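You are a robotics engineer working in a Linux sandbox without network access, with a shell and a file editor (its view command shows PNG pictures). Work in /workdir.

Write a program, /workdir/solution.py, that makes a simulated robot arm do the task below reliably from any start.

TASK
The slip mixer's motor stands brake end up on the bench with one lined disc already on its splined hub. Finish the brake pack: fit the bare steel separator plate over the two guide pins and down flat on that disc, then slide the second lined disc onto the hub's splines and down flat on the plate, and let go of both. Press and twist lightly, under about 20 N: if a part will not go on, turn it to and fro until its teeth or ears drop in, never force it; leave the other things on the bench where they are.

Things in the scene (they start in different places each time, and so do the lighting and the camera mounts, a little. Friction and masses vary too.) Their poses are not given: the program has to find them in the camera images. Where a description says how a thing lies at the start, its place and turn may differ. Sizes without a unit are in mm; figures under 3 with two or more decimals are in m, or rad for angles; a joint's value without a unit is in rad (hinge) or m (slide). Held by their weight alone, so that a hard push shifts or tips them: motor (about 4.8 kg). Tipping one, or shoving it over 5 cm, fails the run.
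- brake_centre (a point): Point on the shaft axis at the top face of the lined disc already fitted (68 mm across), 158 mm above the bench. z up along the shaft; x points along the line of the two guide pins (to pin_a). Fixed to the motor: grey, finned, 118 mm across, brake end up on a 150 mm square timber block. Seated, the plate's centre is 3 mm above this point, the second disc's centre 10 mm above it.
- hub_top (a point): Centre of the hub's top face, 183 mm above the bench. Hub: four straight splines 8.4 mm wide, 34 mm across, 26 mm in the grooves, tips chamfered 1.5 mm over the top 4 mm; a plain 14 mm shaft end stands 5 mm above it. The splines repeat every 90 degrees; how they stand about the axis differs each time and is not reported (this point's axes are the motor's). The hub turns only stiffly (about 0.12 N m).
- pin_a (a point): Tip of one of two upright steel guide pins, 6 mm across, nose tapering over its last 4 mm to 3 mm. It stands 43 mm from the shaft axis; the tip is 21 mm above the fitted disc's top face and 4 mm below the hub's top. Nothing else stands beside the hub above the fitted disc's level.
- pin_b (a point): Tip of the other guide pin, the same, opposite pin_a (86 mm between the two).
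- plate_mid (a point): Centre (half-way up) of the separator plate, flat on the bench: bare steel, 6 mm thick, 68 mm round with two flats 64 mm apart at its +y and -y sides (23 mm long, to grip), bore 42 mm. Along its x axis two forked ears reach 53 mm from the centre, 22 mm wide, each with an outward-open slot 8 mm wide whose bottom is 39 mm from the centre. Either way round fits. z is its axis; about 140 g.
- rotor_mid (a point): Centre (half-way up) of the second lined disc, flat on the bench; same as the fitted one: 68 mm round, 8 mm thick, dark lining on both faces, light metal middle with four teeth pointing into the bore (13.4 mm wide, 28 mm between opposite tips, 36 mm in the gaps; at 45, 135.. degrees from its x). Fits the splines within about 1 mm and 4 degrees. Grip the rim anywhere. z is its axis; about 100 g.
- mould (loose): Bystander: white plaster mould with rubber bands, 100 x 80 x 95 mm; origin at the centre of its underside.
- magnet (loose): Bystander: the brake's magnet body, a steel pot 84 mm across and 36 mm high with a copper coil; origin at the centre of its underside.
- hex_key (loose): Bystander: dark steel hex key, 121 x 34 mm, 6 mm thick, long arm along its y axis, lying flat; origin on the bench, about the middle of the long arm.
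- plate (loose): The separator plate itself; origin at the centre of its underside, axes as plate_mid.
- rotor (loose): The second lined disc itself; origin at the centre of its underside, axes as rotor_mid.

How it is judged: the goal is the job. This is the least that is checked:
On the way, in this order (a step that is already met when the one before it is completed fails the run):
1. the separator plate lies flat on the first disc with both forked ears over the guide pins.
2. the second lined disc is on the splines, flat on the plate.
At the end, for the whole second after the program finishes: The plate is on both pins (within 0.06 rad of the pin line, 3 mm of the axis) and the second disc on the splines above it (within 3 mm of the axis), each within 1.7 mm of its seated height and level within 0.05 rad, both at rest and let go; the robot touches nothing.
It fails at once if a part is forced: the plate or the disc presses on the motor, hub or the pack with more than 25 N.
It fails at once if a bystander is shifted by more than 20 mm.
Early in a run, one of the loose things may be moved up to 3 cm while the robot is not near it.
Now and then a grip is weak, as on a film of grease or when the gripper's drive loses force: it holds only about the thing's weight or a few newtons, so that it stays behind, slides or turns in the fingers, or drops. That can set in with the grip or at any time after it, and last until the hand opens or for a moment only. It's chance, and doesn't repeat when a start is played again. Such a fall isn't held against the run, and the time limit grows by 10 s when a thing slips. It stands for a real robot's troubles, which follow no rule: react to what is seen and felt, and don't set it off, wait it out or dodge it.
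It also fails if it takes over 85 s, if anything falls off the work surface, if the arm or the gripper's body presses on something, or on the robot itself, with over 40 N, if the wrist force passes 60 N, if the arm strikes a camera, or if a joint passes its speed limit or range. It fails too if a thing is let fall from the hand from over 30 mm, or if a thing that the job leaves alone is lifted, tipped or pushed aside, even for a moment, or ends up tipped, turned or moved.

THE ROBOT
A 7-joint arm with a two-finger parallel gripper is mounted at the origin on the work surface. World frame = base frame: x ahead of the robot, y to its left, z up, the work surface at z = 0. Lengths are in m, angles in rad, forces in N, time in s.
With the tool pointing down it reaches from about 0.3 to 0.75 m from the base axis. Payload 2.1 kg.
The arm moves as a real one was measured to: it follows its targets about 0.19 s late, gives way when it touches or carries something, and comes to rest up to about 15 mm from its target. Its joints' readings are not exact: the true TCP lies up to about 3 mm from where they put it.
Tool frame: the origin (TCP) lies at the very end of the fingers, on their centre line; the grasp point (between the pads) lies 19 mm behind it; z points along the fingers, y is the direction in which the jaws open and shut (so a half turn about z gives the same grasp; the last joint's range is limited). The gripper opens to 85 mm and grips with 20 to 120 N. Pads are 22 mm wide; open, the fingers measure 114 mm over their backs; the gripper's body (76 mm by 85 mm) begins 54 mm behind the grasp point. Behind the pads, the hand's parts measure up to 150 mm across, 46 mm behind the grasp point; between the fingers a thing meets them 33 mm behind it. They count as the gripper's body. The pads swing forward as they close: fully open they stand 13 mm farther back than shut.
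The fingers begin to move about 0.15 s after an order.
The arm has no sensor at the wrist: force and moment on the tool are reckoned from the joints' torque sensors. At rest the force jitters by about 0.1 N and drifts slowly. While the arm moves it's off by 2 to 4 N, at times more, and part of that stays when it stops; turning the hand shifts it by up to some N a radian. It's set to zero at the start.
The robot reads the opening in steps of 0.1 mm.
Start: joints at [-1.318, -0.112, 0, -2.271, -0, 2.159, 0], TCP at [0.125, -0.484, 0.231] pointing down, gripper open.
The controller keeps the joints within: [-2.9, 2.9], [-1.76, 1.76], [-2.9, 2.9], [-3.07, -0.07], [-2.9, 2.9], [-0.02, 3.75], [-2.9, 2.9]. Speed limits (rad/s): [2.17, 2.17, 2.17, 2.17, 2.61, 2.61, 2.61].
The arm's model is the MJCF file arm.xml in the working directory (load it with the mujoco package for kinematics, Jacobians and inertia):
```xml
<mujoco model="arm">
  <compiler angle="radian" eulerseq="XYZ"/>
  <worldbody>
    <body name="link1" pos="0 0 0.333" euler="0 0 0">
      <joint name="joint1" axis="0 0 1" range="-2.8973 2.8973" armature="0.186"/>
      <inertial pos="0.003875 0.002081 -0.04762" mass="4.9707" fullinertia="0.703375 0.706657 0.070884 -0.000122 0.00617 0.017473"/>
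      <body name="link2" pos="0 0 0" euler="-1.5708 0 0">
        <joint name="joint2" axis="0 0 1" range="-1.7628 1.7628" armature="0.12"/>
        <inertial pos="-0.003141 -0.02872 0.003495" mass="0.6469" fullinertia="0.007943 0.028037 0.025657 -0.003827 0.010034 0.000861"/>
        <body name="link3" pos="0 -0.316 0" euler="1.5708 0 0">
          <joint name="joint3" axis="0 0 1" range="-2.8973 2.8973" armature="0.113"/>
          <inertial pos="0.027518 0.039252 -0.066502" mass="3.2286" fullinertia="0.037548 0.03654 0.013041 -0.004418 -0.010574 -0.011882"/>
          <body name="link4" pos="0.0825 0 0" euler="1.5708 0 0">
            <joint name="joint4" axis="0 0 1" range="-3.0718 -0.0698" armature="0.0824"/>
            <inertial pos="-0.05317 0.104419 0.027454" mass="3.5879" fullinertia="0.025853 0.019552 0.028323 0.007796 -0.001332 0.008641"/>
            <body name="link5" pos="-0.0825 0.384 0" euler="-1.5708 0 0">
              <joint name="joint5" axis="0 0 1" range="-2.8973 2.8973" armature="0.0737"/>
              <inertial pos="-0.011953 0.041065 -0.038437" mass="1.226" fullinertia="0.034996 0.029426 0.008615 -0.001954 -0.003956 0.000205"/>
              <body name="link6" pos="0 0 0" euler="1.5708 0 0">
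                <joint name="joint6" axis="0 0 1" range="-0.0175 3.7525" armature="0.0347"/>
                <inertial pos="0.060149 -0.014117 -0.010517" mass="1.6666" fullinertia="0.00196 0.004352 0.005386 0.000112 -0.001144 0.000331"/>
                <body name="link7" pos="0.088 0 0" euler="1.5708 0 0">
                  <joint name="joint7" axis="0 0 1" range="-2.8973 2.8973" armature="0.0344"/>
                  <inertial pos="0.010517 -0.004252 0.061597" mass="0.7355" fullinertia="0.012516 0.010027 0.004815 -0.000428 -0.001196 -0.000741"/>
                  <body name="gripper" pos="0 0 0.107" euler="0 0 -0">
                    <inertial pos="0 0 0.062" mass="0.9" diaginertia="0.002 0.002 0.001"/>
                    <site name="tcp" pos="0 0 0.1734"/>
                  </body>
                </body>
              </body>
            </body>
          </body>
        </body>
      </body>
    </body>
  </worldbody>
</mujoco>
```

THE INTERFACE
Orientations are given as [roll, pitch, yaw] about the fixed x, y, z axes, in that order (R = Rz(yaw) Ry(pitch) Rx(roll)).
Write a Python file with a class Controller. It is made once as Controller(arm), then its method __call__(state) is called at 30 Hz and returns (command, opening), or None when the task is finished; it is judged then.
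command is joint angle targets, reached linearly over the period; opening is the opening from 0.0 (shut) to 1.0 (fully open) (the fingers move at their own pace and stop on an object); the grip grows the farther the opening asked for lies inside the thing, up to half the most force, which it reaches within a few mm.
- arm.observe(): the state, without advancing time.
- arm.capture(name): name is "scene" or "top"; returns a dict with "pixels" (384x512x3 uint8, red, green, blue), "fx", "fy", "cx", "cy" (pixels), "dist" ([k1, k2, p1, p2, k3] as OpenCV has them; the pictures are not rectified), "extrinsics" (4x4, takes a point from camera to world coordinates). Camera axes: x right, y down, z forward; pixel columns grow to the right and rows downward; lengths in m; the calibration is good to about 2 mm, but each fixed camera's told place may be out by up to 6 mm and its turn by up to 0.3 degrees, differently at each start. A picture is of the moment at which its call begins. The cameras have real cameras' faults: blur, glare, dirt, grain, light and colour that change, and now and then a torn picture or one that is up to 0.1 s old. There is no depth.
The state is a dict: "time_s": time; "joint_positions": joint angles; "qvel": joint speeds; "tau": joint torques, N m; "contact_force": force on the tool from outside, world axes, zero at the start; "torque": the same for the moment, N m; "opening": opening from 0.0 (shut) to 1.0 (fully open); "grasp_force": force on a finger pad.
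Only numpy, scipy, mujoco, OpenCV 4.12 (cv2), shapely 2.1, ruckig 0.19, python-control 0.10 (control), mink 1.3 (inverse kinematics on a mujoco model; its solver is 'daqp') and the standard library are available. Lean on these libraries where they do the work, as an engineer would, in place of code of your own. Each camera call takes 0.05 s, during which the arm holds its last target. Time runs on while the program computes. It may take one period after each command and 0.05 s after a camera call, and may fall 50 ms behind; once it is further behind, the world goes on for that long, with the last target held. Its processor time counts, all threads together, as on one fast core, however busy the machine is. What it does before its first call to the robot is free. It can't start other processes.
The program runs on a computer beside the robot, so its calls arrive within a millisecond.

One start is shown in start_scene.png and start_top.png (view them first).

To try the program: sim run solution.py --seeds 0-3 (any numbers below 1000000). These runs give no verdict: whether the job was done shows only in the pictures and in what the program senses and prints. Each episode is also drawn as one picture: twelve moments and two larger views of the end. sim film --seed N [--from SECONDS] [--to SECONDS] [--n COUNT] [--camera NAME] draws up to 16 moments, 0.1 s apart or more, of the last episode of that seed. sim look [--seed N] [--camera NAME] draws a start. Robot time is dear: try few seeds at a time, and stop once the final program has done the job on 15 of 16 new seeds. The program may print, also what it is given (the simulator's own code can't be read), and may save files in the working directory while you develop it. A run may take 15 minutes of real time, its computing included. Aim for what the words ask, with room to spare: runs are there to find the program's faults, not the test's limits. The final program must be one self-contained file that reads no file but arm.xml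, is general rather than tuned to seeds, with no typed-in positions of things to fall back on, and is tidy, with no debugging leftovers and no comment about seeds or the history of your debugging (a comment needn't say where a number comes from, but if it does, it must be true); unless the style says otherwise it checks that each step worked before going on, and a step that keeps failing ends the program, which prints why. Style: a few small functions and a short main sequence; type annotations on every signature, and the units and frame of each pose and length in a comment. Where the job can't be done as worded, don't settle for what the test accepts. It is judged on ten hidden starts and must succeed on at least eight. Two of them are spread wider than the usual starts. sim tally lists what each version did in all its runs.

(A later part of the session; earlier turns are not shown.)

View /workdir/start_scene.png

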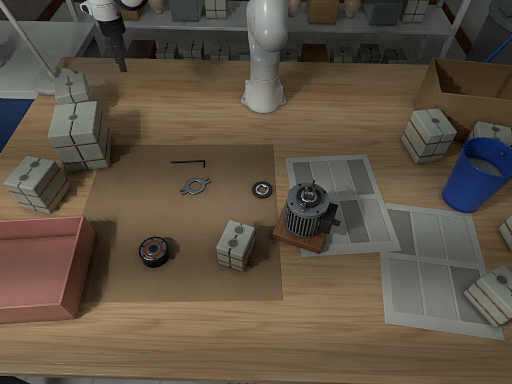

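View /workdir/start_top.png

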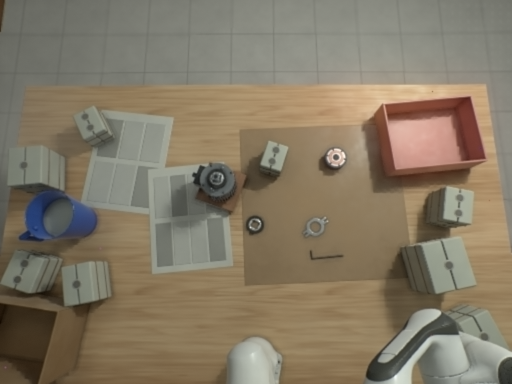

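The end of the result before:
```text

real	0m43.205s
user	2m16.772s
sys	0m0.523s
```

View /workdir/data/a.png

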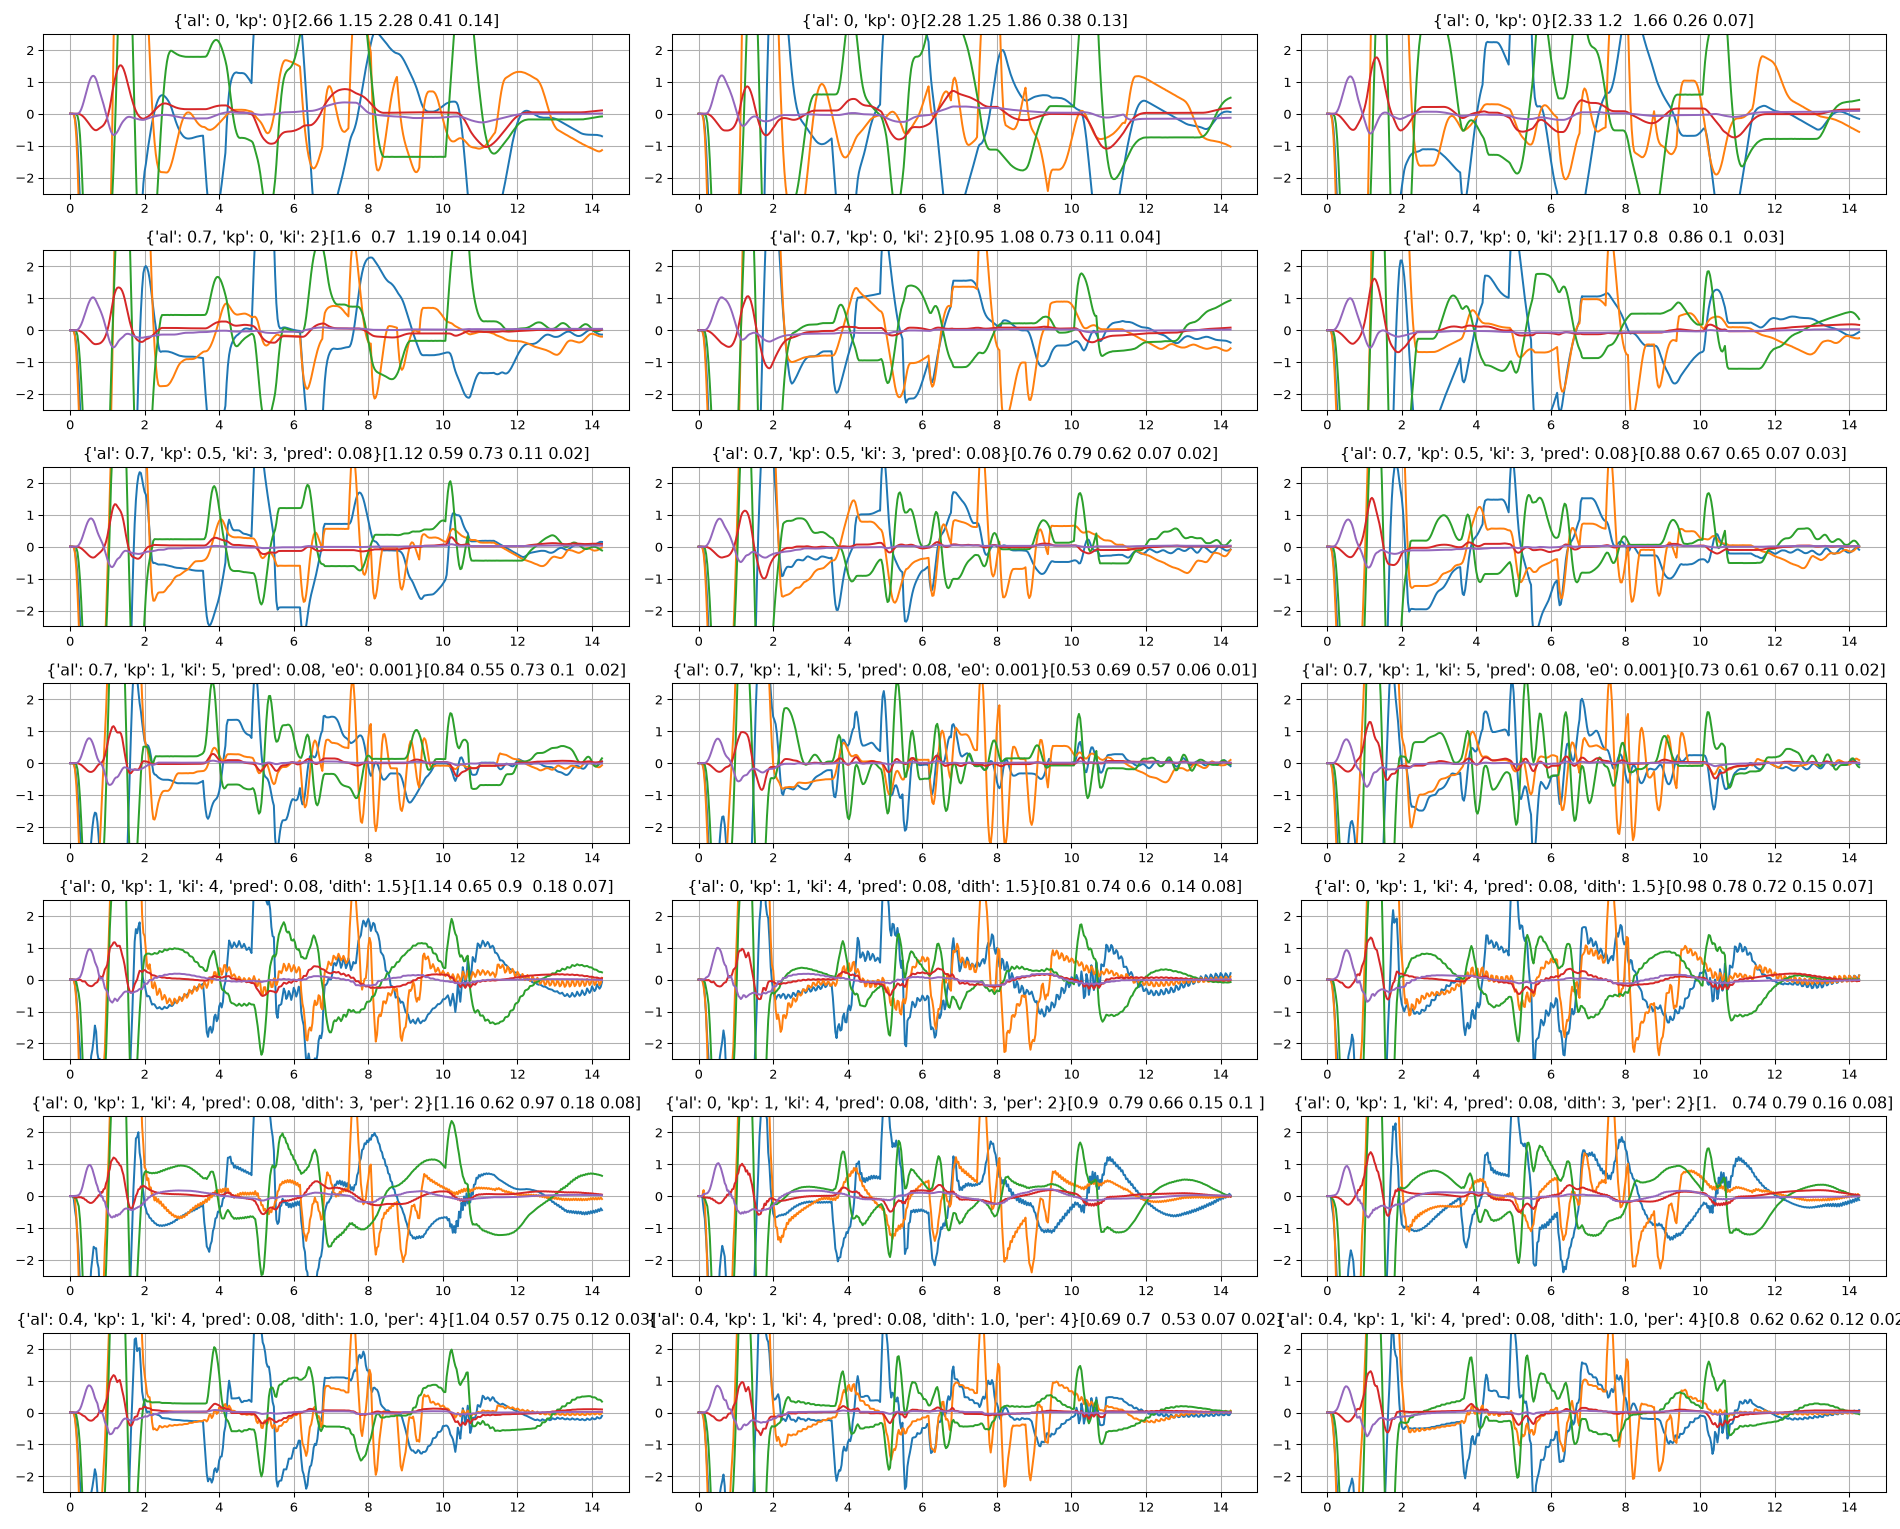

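```bash
cd /workdir/dev; python - <<'E'
s=open('servo.py').read()
s=s.replace("e=s.hist[-4]-s.q; ev=(s.hist[-3]-s.hist[-4])/DT-s.v","""a=(s.hist[-1]-2*s.hist[-2]+s.hist[-3])/DT**2; mujoco.mj_makeM(s.m,s.d); Ma=np.zeros(7); mujoco.mj_mulM(s.m,s.d,Ma,a)
        s.want=.5*(s.hist[-4]+s.hist[-5]); e=s.want-s.q; ev=(s.hist[-4]-s.hist[-5])/DT-s.v""")
s=s.replace("tau=D@v+s.I","tau=D@v+Ma+s.I").replace("        s.want=s.hist[-4]\n","")
s=s.replace("np.tanh((v*.2+ep)/P['e0'])","np.tanh((v*P['tv']+e+P['pf']*ev)/P['e0'])").replace("np.clip(e,-.01,.01)","np.clip(e,-P['ic'],P['ic'])").replace("pred=.0)","pred=.0,tv=.2,pf=.08,ic=.01)")
open('servo.py','w').write(s)
E
cat > t2.py <<'E'
from mock import *; from servo import *; import matplotlib.pyplot as plt
from multiprocessing import Pool
def run(a):
    P,seed=a; S=Sim(seed); S.m.opt.disableflags|=16; S.m.body_gravcomp[-2:]=1; S.m.opt.noslip_iterations=0; c=Servo(S.observe(),**P); log=[]
    def go(to,T,lin=False):
        A=c.ref.copy(); n=int(T*30)
        for i in range(1,n+1):
            u=i/n; u=u**3*(10-15*u+6*u*u); c.ref=A+(np.array(to)-A)*u; c.read(S.observe()); q=c.cmd(); p=c.fk(c.want)[0]
            log.append(np.r_[(c.pose[:3]-p)*1e3,np.degrees(c.R[:2,2])]); S.advance(DT,q,1)
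    B=np.r_[S.motor[:2],.2,0]; go(B,2.2); go(B,.5)
    for d in ([.01,0,0,0],[-.01,0,0,0],[0,.01,0,0],[0,-.01,0,0],[0,0,0,0],[0,0,-.01,0]): go(B+d,.8); go(B+d,.3)
    go(c.ref+[.002,.002,0,1.57],2.5,True)
    return np.array(log)
N=['al','e0','ki','kp','pred','tv','pf','ic']
x=np.log([.8,.001,3,1,.08,.3,.08,.002]); sg=np.array([.2,.6,.5,.4,.4,.5,.4,.7]); r=np.random.default_rng(0)
with Pool(4) as p:
  for g in range(8):
    X=x+sg*r.normal(size=(16,8)); R=p.map(run,[(dict(zip(N,np.exp(v))),s) for v in X for s in range(3)])
    c=np.array([np.sqrt((l[70:,:3]**2).mean())+np.sqrt((l[-50:,:3]**2).mean())+np.abs(np.diff(l[70:,:3],axis=0)).mean()*3 for l in R]).reshape(16,3).mean(1)
    b=np.argsort(c)[:5]; x=X[b].mean(0); sg=.7*sg+.3*X[b].std(0); print(g,c[b].round(3),np.exp(x).round(4),flush=True)
  R=p.map(run,[(dict(zip(N,np.exp(x))),s) for s in range(8)])
f,a=plt.subplots(4,2,figsize=(20,12))
for i,l in enumerate(R):
    x=a.flat[i]; x.plot(np.arange(len(l))/30,l); x.set_ylim(-2.5,2.5); x.grid()
plt.tight_layout(); plt.savefig('/workdir/data/a.png',dpi=95)
E
export OMP_NUM_THREADS=1 OPENBLAS_NUM_THREADS=1; time python t2.py
```

View /workdir/data/a.png

```text
0 [0.823 0.835 0.855 0.869 0.882] [8.3110e-01 9.0000e-04 3.1408e+00 9.4040e-01 6.1500e-02 3.6550e-01
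 1.0110e-01 4.0000e-03]
1 [0.674 0.722 0.738 0.78  0.798] [8.973e-01 7.000e-04 2.925e+00 9.190e-01 8.130e-02 4.297e-01 1.066e-01
 6.800e-03]
2 [0.631 0.663 0.7   0.706 0.722] [9.0500e-01 6.0000e-04 2.2197e+00 8.6610e-01 6.2200e-02 3.9450e-01
 1.1020e-01 7.3000e-03]
3 [0.576 0.584 0.62  0.662 0.671] [9.9390e-01 6.0000e-04 2.1981e+00 9.4290e-01 7.0300e-02 3.7310e-01
 9.0700e-02 6.0000e-03]
4 [0.552 0.582 0.603 0.619 0.624] [9.7400e-01 6.0000e-04 2.0966e+00 9.9180e-01 7.3900e-02 4.0000e-01
 1.0640e-01 6.3000e-03]
5 [0.565 0.572 0.586 0.607 0.651] [9.4910e-01 6.0000e-04 2.0742e+00 8.3460e-01 8.5600e-02 4.3520e-01
 1.0920e-01 6.2000e-03]
6 [0.567 0.582 0.584 0.597 0.602] [9.3750e-01 5.0000e-04 2.2326e+00 8.5880e-01 9.7700e-02 3.8610e-01
 1.1160e-01 5.8000e-03]
7 [0.529 0.543 0.564 0.567 0.58 ] [9.4640e-01 4.0000e-04 2.0697e+00 9.1910e-01 9.6900e-02 4.0380e-01
 9.7000e-02 5.5000e-03]

real	2m1.536s
user	7m48.869s
sys	0m0.729s
```

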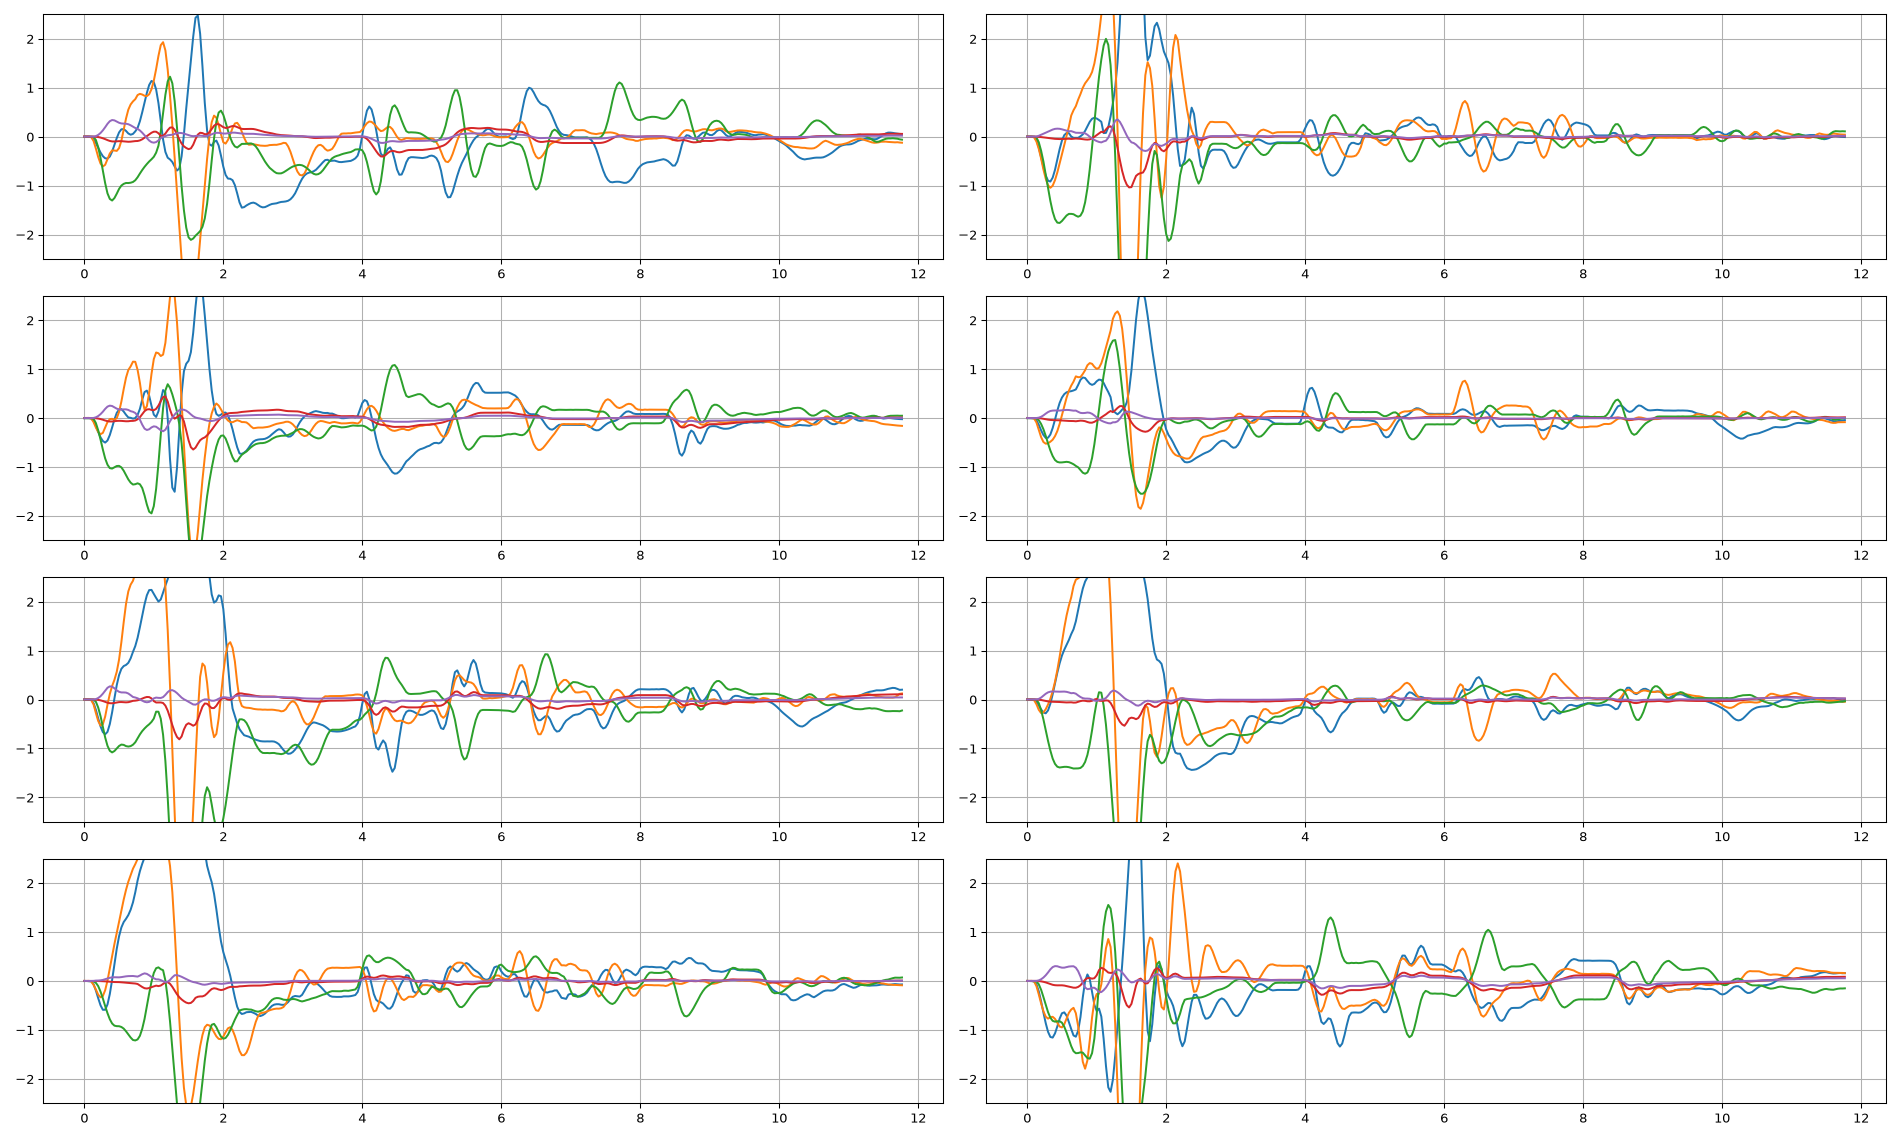

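```bash
cd /workdir; cat > solution.py <<'E'
"""Finish the brake pack: the separator plate over the pins, then the disc onto the splines.

The cameras place things to a few mm. The rest is done by touch: the held part's bore is
felt against the shaft end, then the part is pressed lightly and turned until it drops in.

Units are m, rad, N and s. Poses and points are in the world frame unless marked otherwise.
A hand pose is (x, y, z, yaw) of the TCP pointing down; the jaws open across that yaw.
A flat pose is (x, y, yaw). A level is a height above the bench.
"""
from collections import deque
from dataclasses import dataclass
from typing import Any, Callable, Generator

import cv2
import mink
import mujoco
import numpy as np
import ruckig
from scipy.ndimage import map_coordinates
from scipy.optimize import least_squares, minimize
from scipy.special import expit

Array = np.ndarray
Steps = Generator[None, None, Any]  # yields once per control period

# The motor: levels, and radii from its axis (m).
BOLT_LEVEL, BOLT_RADIUS = 0.150, 0.0517  # four dark bolts, at 45 degrees to the pin line
PIN_LEVEL, PIN_RADIUS = 0.179, 0.043
PACK_LEVEL, HUB_LEVEL, SHAFT_LEVEL = 0.158, 0.183, 0.188
CARRY_LEVEL = 0.215  # m, TCP: a held part clears the motor
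HOVER_LEVEL = 0.125  # m, TCP: the fingers clear the loose things

# Openings (0 shut, 1 open): asked for to grip; sets the fingertips on the pack's rim.
GRIP, FEEL = 0.6, 0.56

# Speed limits: (m/s, rad/s).
FAST, NEAR, TOUCH, TWIST = (0.45, 1.4), (0.06, 1.2), (0.02, 0.5), (0.01, 0.45)
DT = 1 / 30  # s


class Failed(Exception):
    """A step did not work."""


class Dropped(Failed):
    """The fingers have shut on nothing."""


class Askew(Failed):
    """The part is held so badly that it cannot be let go on the motor."""


def heading(yaw: float) -> Array:
    """Horizontal unit vector at `yaw`."""
    return np.array([np.cos(yaw), np.sin(yaw)])


def turn(yaw: float) -> Array:
    """Matrix whose columns are the x and y axes of a frame turned by `yaw`."""
    return np.column_stack([heading(yaw), heading(yaw + np.pi / 2)])


def wrap(angle: Any, period: float) -> Any:
    """The equivalent angle nearest to zero."""
    return (angle + period / 2) % period - period / 2


# ---------------------------------------------------------------- the parts


def plate_faces(x: Array, y: Array) -> list[Array]:
    """Signed distance (m) to the plate's outline; x, y in its frame, x along the ears."""
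    r, x, y = np.hypot(x, y), abs(x), abs(y)
    solid = np.minimum(np.maximum(r - 0.034, y - 0.032), np.maximum(x - 0.053, y - 0.011))
    holes = np.minimum(r - 0.021, np.maximum(0.039 - x, y - 0.004))
    return [np.maximum(solid, -holes)]


def disc_faces(x: Array, y: Array) -> list[Array]:
    """Signed distances (m) to the disc and its metal middle; x, y in its frame, x along a tooth."""
    r, along, across = np.hypot(x, y), np.maximum(abs(x), abs(y)), np.minimum(abs(x), abs(y))
    bore = np.maximum(r - 0.018, -np.maximum(0.014 - along, across - 0.0067))
    return [np.maximum(r - 0.034, -bore), np.maximum(r - 0.0225, -bore)]


@dataclass(frozen=True)
class Part:
    """A flat part of the brake pack."""

    name: str
    faces: Callable[[Array, Array], list[Array]]
    shades: tuple[float, ...]  # each face's step in brightness, relative
    symmetry: float  # rad, turn after which it looks the same
    thickness: float  # m
    seat: float  # m, level of its underside when fitted
    play: float  # m, how far it can move off centre before its bore meets the shaft end
    opening: float  # gripper reading while it is held
    twist: float  # rad, hand yaw either side of the pin line within which it must drop in


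PLATE = Part("plate", plate_faces, (1,), np.pi, 0.006, 0.158, 0.014, 0.714, 0.12)
DISC = Part("disc", disc_faces, (-1, 2), np.pi / 2, 0.008, 0.164, 0.007, 0.765, 0.84)


# ---------------------------------------------------------------- seeing


def grid(x0: float, x1: float, y0: float, y1: float, step: float) -> Array:
    """Points (x, y) covering a rectangle, as an image with x down the rows."""
    axes = np.arange(x0, x1 + step / 2, step), np.arange(y0, y1 + step / 2, step)
    return np.stack(np.meshgrid(*axes, indexing="ij"), -1)


CELL = 0.003  # m, about one pixel
WORKSPACE = grid(0.24, 0.80, -0.55, 0.55, CELL)  # m, all that the hand can reach
STAMP = grid(-0.063, 0.063, -0.063, 0.063, CELL)  # m, about a template's centre


class View:
    """The median of a few pictures from one camera, with its calibration."""

    def __init__(self, shots: list[dict]) -> None:
        shot = shots[0]
        rgb = np.median([s["pixels"] for s in shots], 0).astype(np.float32)
        log = np.log(cv2.GaussianBlur(rgb, (0, 0), 0.6) + 15)
        self.image = np.dstack([log.mean(-1), 3 * (log[..., 2] - log[..., 0])])  # light, blueness
        self.matrix = np.array([[shot["fx"], 0, shot["cx"]], [0, shot["fy"], shot["cy"]], [0, 0, 1]])
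        self.dist = np.asarray(shot["dist"], float)
        self.axes, self.eye = shot["extrinsics"][:3, :3], shot["extrinsics"][:3, 3]  # world, m

    def project(self, xy: Array, level: Any) -> Array:
        """Pixels (column, row) of the points `xy` at `level`."""
        points = np.stack(np.broadcast_arrays(xy[..., 0], xy[..., 1], level), -1)
        local = (points - self.eye) @ self.axes
        ray = local[..., :2] / local[..., 2:]
        r2 = (ray**2).sum(-1, keepdims=True)
        k1, k2, _, _, k3 = self.dist
        return ray * (1 + r2 * (k1 + r2 * (k2 + r2 * k3))) * self.matrix.diagonal()[:2] + self.matrix[:2, 2]

    def behind(self, xy: Array, level: float, other: float) -> Array:
        """Points at the `other` level on the same lines of sight as `xy` at `level`."""
        return self.eye[:2] + (xy - self.eye[:2]) * (self.eye[2] - other) / (self.eye[2] - level)

    def plan(self, xy: Array, level: Any) -> Array:
        """Light and blueness seen at a 2-D array of points `xy` at `level`."""
        pixels = self.project(xy, level).astype(np.float32)
        return cv2.remap(self.image, pixels, None, cv2.INTER_CUBIC, borderMode=cv2.BORDER_REPLICATE)


def correlate(image: Array, pattern: Array, window: Array) -> Array:
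    """Normalised correlation of `pattern` with each channel, over all channels' variance."""
    weight = (window / window.sum()).astype(np.float32)
    pattern = pattern - (pattern * weight).sum()
    kernel = (pattern * weight / np.sqrt((pattern**2 * weight).sum())).astype(np.float32)
    channels = cv2.split(image)
    variance = cv2.filter2D(sum(c * c for c in channels), -1, weight)
    variance -= sum(cv2.filter2D(c, -1, weight) ** 2 for c in channels)
    return np.dstack([cv2.filter2D(c, -1, kernel) / np.sqrt(abs(variance) + 4e-4) for c in channels])


def peak(score: Array) -> tuple:
    """Index of the highest score."""
    return np.unravel_index(score.argmax(), score.shape)


def match_part(view: View, part: Part, area: Array, motor: Array) -> Array:
    """Rough flat pose of the best likeness of `part` on the bench within `area`."""
    image = view.plan(area, part.thickness)
    yaws = np.arange(0, part.symmetry, np.pi / 10)
    scores = []
    for yaw in yaws:
        faces = part.faces(*np.moveaxis(STAMP @ turn(yaw), -1, 0))
        pattern = sum(shade * expit(-face / 0.0015) for shade, face in zip(part.shades, faces))
        if part is PLATE:  # bare steel may look lighter or darker than the bench
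            scores.append(np.linalg.norm(correlate(image, pattern, faces[0] < 0.01), axis=-1))
        else:
            scores.append(correlate(image[..., 0], pattern, faces[0] < 0.01)[..., 0])
    off_motor = np.linalg.norm(view.behind(area, part.thickness, PACK_LEVEL) - motor[:2], axis=-1) > 0.05
    k, i, j = peak(np.array(scores) * off_motor)
    return np.r_[area[i, j], yaws[k]]


def fit_part(view: View, part: Part, guess: Array) -> tuple[Array, float]:
    """Refine a flat pose on the bench; also the share of the picture that the part explains."""
    offsets = grid(-0.066, 0.066, -0.066, 0.066, 0.002)
    near = part.faces(*np.moveaxis(offsets @ turn(guess[2]), -1, 0))[0] < 0.011
    top = guess[:2] + offsets[near]
    seen = view.plan(guess[:2] + offsets, part.thickness)[near]
    foot = view.behind(top, part.thickness, 0.0)
    bench = np.column_stack([np.ones(len(top)), offsets[near]])

    def unexplained(layers: Array) -> Array:
        return (seen - layers @ np.linalg.lstsq(layers, seen, rcond=None)[0]).ravel()

    def misfit(pose: Array) -> Array:
        faces = [expit(-f / 0.0014) for f in part.faces(*((top - pose[:2]) @ turn(pose[2])).T)]
        sole = expit(-part.faces(*((foot - pose[:2]) @ turn(pose[2])).T)[0] / 0.0014)
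        return unexplained(np.column_stack([bench, np.maximum(sole - faces[0], 0), *faces]))

    fit = least_squares(misfit, guess, x_scale=[0.001, 0.001, 0.05], ftol=1e-5, max_nfev=25)
    return fit.x, 1 - (fit.fun**2).sum() / (unexplained(bench) ** 2).sum()


def fit_bolts(view: View, guess: Array) -> tuple[Array, float]:
    """Flat pose of the motor's bolt square near `guess` (x, y), and the bolts' mean darkness."""
    light = view.image[..., 0]
    spots = cv2.GaussianBlur(light, (0, 0), 2.0) - light

    def darkness(pose: Array) -> Array:
        angles = pose[..., 2:] + np.pi / 4 + np.arange(4) * np.pi / 2
        bolts = pose[..., None, :2] + BOLT_RADIUS * np.stack([np.cos(angles), np.sin(angles)], -1)
        rows_columns = np.moveaxis(view.project(bolts, BOLT_LEVEL), -1, 0)[::-1]
        dark = map_coordinates(spots, rows_columns, order=3, prefilter=False)
        return np.sqrt(np.maximum(dark, 0) + 1e-4).mean(-1) ** 2

    shifts = np.arange(-0.0075, 0.008, 0.0015)
    poses = np.stack(np.meshgrid(guess[0] + shifts, guess[1] + shifts, np.arange(-0.8, 0.8, 0.04)), -1)
    start = poses[peak(darkness(poses))]
    simplex = start + np.vstack([np.zeros(3), np.diag([0.001, 0.001, 0.02])])
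    fit = minimize(lambda pose: -darkness(pose), start, method="Nelder-Mead",
                   options={"initial_simplex": simplex, "xatol": 1e-4})
    return fit.x, -fit.fun


def pin_evidence(view: View, motor: Array) -> float:
    """How strongly two thin upright lines show where the flat pose `motor` puts the pins."""
    levels = np.linspace(BOLT_LEVEL, PIN_LEVEL, 12)[:, None]
    total = 0.0
    for side in (1, -1):
        pin = motor[:2] + side * PIN_RADIUS * heading(motor[2])
        sight = pin - view.eye[:2]
        beside = 0.0055 * heading(np.arctan2(sight[1], sight[0]) + np.pi / 2)
        left, middle, right = view.plan(np.array([[pin - beside, pin, pin + beside]]), levels)[..., 0].T
        total += np.mean(np.maximum(abs(2 * middle - left - right) - abs(left - right), 0))
    return total


def find_motor(views: list[View]) -> Array:
    """Flat pose of the motor, yaw along the pin line."""
    radius = np.linalg.norm(STAMP, axis=-1)
    pattern = 0.9 * expit((0.022 - radius) / 0.0015) + 0.6 * expit((radius - 0.034) / 0.0015)
    scores = [correlate(v.plan(WORKSPACE, PACK_LEVEL)[..., 0], pattern, radius < 0.056)[..., 0] for v in views]
    rough = WORKSPACE[peak(sum(cv2.dilate(s, np.ones((7, 7))) for s in scores))]
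    near = np.linalg.norm(WORKSPACE - rough, axis=-1) < 0.025
    fits = [fit_bolts(view, WORKSPACE[peak(score * near)]) for view, score in zip(views, scores)]
    poses, weights = np.array([pose for pose, _ in fits]), [dark for _, dark in fits]
    poses[:, 2] = poses[0, 2] + wrap(poses[:, 2] - poses[0, 2], np.pi / 2)
    if np.ptp(poses[:, 2]) > 0.06 or np.ptp(poses[:, :2], axis=0).max() > 0.03:
        raise Failed("the cameras disagree about the motor")
    quarter = max((0.0, np.pi / 2), key=lambda q: sum(pin_evidence(v, p + [0, 0, q]) for v, p in zip(views, poses)))
    return np.r_[poses[:, :2].mean(0), wrap(np.average(poses[:, 2], weights=weights) + quarter, np.pi)]


def clearest_yaw(views: list[View], centre: Array) -> float:
    """Hand yaw at which the open fingers around `centre` (x, y) keep farthest from other things."""
    offsets = grid(-0.11, 0.11, -0.11, 0.11, CELL)
    radius = np.linalg.norm(offsets, axis=-1)
    ring = (radius > 0.046) & (radius < 0.11)
    seen = [view.plan(centre + offsets, 0.0)[ring] for view in views]
    clutter = np.mean([np.minimum(np.linalg.norm(s - np.median(s, 0), axis=-1), 0.6) ** 2 for s in seen], 0)

    def cost(yaw: float) -> float:
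        along, across = abs(offsets[ring] @ turn(yaw)).T
        hand = expit((0.03 - along) / 0.008) * expit((0.085 - across) / 0.008)
        return np.average(clutter, weights=hand) + 0.01 * yaw**2

    return min(np.arange(-np.pi / 2, np.pi / 2, np.pi / 18), key=cost)


class Eyes:
    """Both cameras. Their mean is taken as true; each one's offset from it is remembered."""

    def __init__(self, arm: Any) -> None:
        self.arm = arm
        self.offsets = np.zeros((2, 3))  # per camera, as flat poses

    def look(self, count: int = 3) -> list[View]:
        """A fresh view from each camera."""
        return [View([self.arm.capture(name) for _ in range(count)]) for name in ("top", "scene")]

    def find(self, part: Part, views: list[View], area: Array, motor: Array) -> tuple[Array, list[View]]:
        """Flat pose of `part` on the bench within `area`, and the views that show it."""
        fits = [fit_part(view, part, match_part(view, part, area, motor)) for view in views]
        poses, shares = np.array([pose for pose, _ in fits]), np.array([share for _, share in fits])
        best = poses[shares.argmax()].copy()
        good = (shares > 0.55) & (np.linalg.norm(poses[:, :2] - best[:2], axis=1) < 0.03)
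        if not good.any():
            raise Failed(f"the {part.name} is not in sight")
        poses[:, 2] = best[2] + wrap(poses[:, 2] - best[2], part.symmetry)
        if good.all():
            self.offsets = poses - poses.mean(0)
        return (poses - self.offsets)[good].mean(0), [view for view, ok in zip(views, good) if ok]
E
cat > dev/v6.py <<'E'
import sys; sys.path.insert(0,'/workdir')
from common import *
from solution import *
import time
cv2.setNumThreads(1)
tiles=[]; D={'plate':[],'disc':[]}
for s in range(20):
    d=load(s); t=time.process_time(); V=[View(d[n]['frames'][:3]) for n in ('top','scene')]
    try: m=find_motor(V)
    except Failed as e: print(s,e); m=np.array([.5,.2,0])
    t1=time.process_time()-t
    F=[fit_bolts(v,m[:2]) for v in V]
    ev=[[round(pin_evidence(v,p+[0,0,q]),2) for q in (0,np.pi/2)] for v,(p,_) in zip(V,F)]
    o=f'{s} {(m*[1e3,1e3,57.3]).round(1)} {[round(f[1],2) for f in F]} {np.array(ev).ravel().round(2)} t{t1:.2f}'
    for part in (PLATE,DISC):
        t=time.process_time(); R=[fit_part(v,part,match_part(v,part,WORKSPACE,m)) for v in V]; dd=R[1][0]-R[0][0]; dy=np.degrees(wrap(dd[2],part.symmetry)); D[part.name].append(dy)
        o+=f' | q {R[0][1]:.2f} {R[1][1]:.2f} d {(dd[:2]*1e3).round(1)} {dy:.1f} t{time.process_time()-t:.2f}'
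    print(o); c=R[0][0][:2]; y=clearest_yaw(V,(c+R[1][0][:2])/2)
    im=np.ascontiguousarray(ortho(d['top'],c[0]-.15,c[0]+.1499,c[1]-.15,c[1]+.1499,0,.001)); h=heading(y+np.pi/2)[::-1]*75
    cv2.line(im,tuple((150+h).astype(int)),tuple((150-h).astype(int)),(255,0,0),2); tiles.append(im)
print({k:np.std(v) for k,v in D.items()})
save('data/a.png',np.vstack([np.hstack(tiles[i:i+5]) for i in range(0,20,5)]))
E
OMP_NUM_THREADS=1 OPENBLAS_NUM_THREADS=1 python dev/v6.py
```

View /workdir/data/a.png

```text
0 [505.9 188.6 -33.3] [np.float64(0.07), np.float64(0.36)] [0.03 0.01 1.12 0.02] t0.26 | q 0.74 0.92 d [-12.8   0.1] -0.5 t0.91 | q 0.68 0.85 d [-13.5  -0.3] 3.1 t0.36
1 [566.  332.4  30.9] [np.float64(0.11), np.float64(0.27)] [0.51 0.   0.5  0.02] t0.24 | q 0.70 0.93 d [ 7.3 -8.7] -2.2 t0.85 | q 0.77 0.85 d [11.  -7.6] 6.3 t0.39
2 [602.8 161.1 -28.6] [np.float64(0.11), np.float64(0.4)] [0.08 0.01 1.19 0.  ] t0.25 | q 0.71 0.92 d [-6.4  5.6] 0.4 t0.99 | q 0.77 0.83 d [-3.9  7.5] 0.3 t0.43
3 [451.6 222.1   5.4] [np.float64(0.11), np.float64(0.34)] [0.05 0.04 1.56 0.03] t0.25 | q 0.76 0.93 d [1.9 6.1] -0.0 t0.90 | q 0.76 0.84 d [2.6 3.5] 0.7 t0.36
4 [493.3 242.3 -28.6] [np.float64(0.11), np.float64(0.39)] [0.   0.   1.26 0.02] t0.24 | q 0.77 0.93 d [ 0.9 -0.7] -0.5 t0.73 | q 0.77 0.88 d [-1.1  0.4] -3.5 t0.31
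5 [510.8 143.5 -14.6] [np.float64(0.09), np.float64(0.4)] [0.61 0.   1.68 0.06] t0.25 | q 0.70 0.90 d [ 1.4 -5.5] -0.4 t0.91 | q 0.76 0.87 d [ 1.2 -4.5] 5.2 t0.33
6 [522.4 186.1  -8.1] [np.float64(0.12), np.float64(0.4)] [0.34 0.   1.31 0.01] t0.25 | q 0.78 0.94 d [3.7 2.8] 0.1 t0.85 | q 0.78 0.89 d [5.9 2.5] 9.8 t0.26
7 [584.1 167.6 -19.2] [np.float64(0.1), np.float64(0.43)] [0.05 0.01 1.41 0.02] t0.17 | q 0.77 0.93 d [-5.1  5.4] -0.3 t0.69 | q 0.79 0.90 d [-3.9  4.4] -1.8 t0.26
8 [490.9 236.4  19.7] [np.float64(0.12), np.float64(0.28)] [0.41 0.   0.91 0.  ] t0.21 | q 0.78 0.93 d [7.4 3.2] -0.2 t0.73 | q 0.75 0.90 d [8.  2.4] -2.0 t0.29
9 [592.6 241.8  19.4] [np.float64(0.13), np.float64(0.41)] [0.06 0.   1.   0.05] t0.17 | q 0.71 0.94 d [-9.2  2.5] -0.6 t0.90 | q 0.80 0.87 d [-5.2  3.3] -0.7 t0.33
10 [650.1 230.8 -24.1] [np.float64(0.1), np.float64(0.33)] [0.09 0.06 1.36 0.02] t0.25 | q 0.77 0.90 d [5.2 6.3] 0.5 t0.80 | q 0.77 0.88 d [5.2 5.5] -1.7 t0.33
11 [411.7 234.1 -32.4] [np.float64(0.08), np.float64(0.32)] [0.09 0.   0.97 0.01] t0.26 | q 0.79 0.94 d [ 3.1 -2.8] 0.5 t0.95 | q 0.79 0.89 d [ 4.1 -3.2] -0.5 t0.39
12 [587.5 302.4 -22.2] [np.float64(0.16), np.float64(0.35)] [0.08 0.03 1.31 0.02] t0.27 | q 0.79 0.94 d [ 5.5 -2.4] 0.3 t0.96 | q 0.78 0.83 d [ 7.7 -2.3] 1.1 t0.38
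13 [556.9 145.9 -16.3] [np.float64(0.08), np.float64(0.34)] [0.25 0.   1.52 0.01] t0.26 | q 0.75 0.92 d [-5.8 -0.1] 1.3 t0.94 | q 0.79 0.91 d [-5.2 -1.6] -1.2 t0.38
14 [446.9 122.2  24.9] [np.float64(0.12), np.float64(0.29)] [0.29 0.   1.18 0.03] t0.26 | q 0.73 0.92 d [ 2.9 -0.6] -1.5 t0.96 | q 0.80 0.85 d [4.2 1. ] 4.4 t0.37
15 [489.8 160.4 -31.4] [np.float64(0.1), np.float64(0.31)] [0.05 0.04 1.14 0.  ] t0.25 | q 0.80 0.90 d [2.2 1.3] -0.2 t0.93 | q 0.82 0.89 d [ 2.7 -0.2] -0.1 t0.34
16 [454.5 300.3 -10.6] [np.float64(0.15), np.float64(0.16)] [0.09 0.01 0.59 0.02] t0.23 | q 0.76 0.80 d [ 8.1 11.7] -0.3 t0.78 | q 0.80 0.88 d [ 8.8 12.7] -0.1 t0.26
17 [504.7 191.3  -9.2] [np.float64(0.11), np.float64(0.4)] [0.01 0.   1.54 0.01] t0.17 | q 0.70 0.81 d [11.9 -5.2] -0.6 t0.68 | q 0.78 0.90 d [13.5 -6.6] -3.7 t0.30
18 [436.7 142.9 -29.1] [np.float64(0.12), np.float64(0.32)] [0.   0.   1.01 0.01] t0.19 | q 0.72 0.65 d [5.7 2. ] -1.5 t0.78 | q 0.79 0.87 d [6.  3.4] 6.4 t0.27
19 [606.9 329.7 -30.3] [np.float64(0.14), np.float64(0.41)] [0.03 0.   1.33 0.02] t0.20 | q 0.77 0.91 d [-10.   -3.7] -0.6 t0.78 | q 0.81 0.90 d [-8.6 -5.3] 0.4 t0.25
{'plate': np.float64(0.7703385137390163), 'disc': np.float64(3.5275423882600205)}
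```

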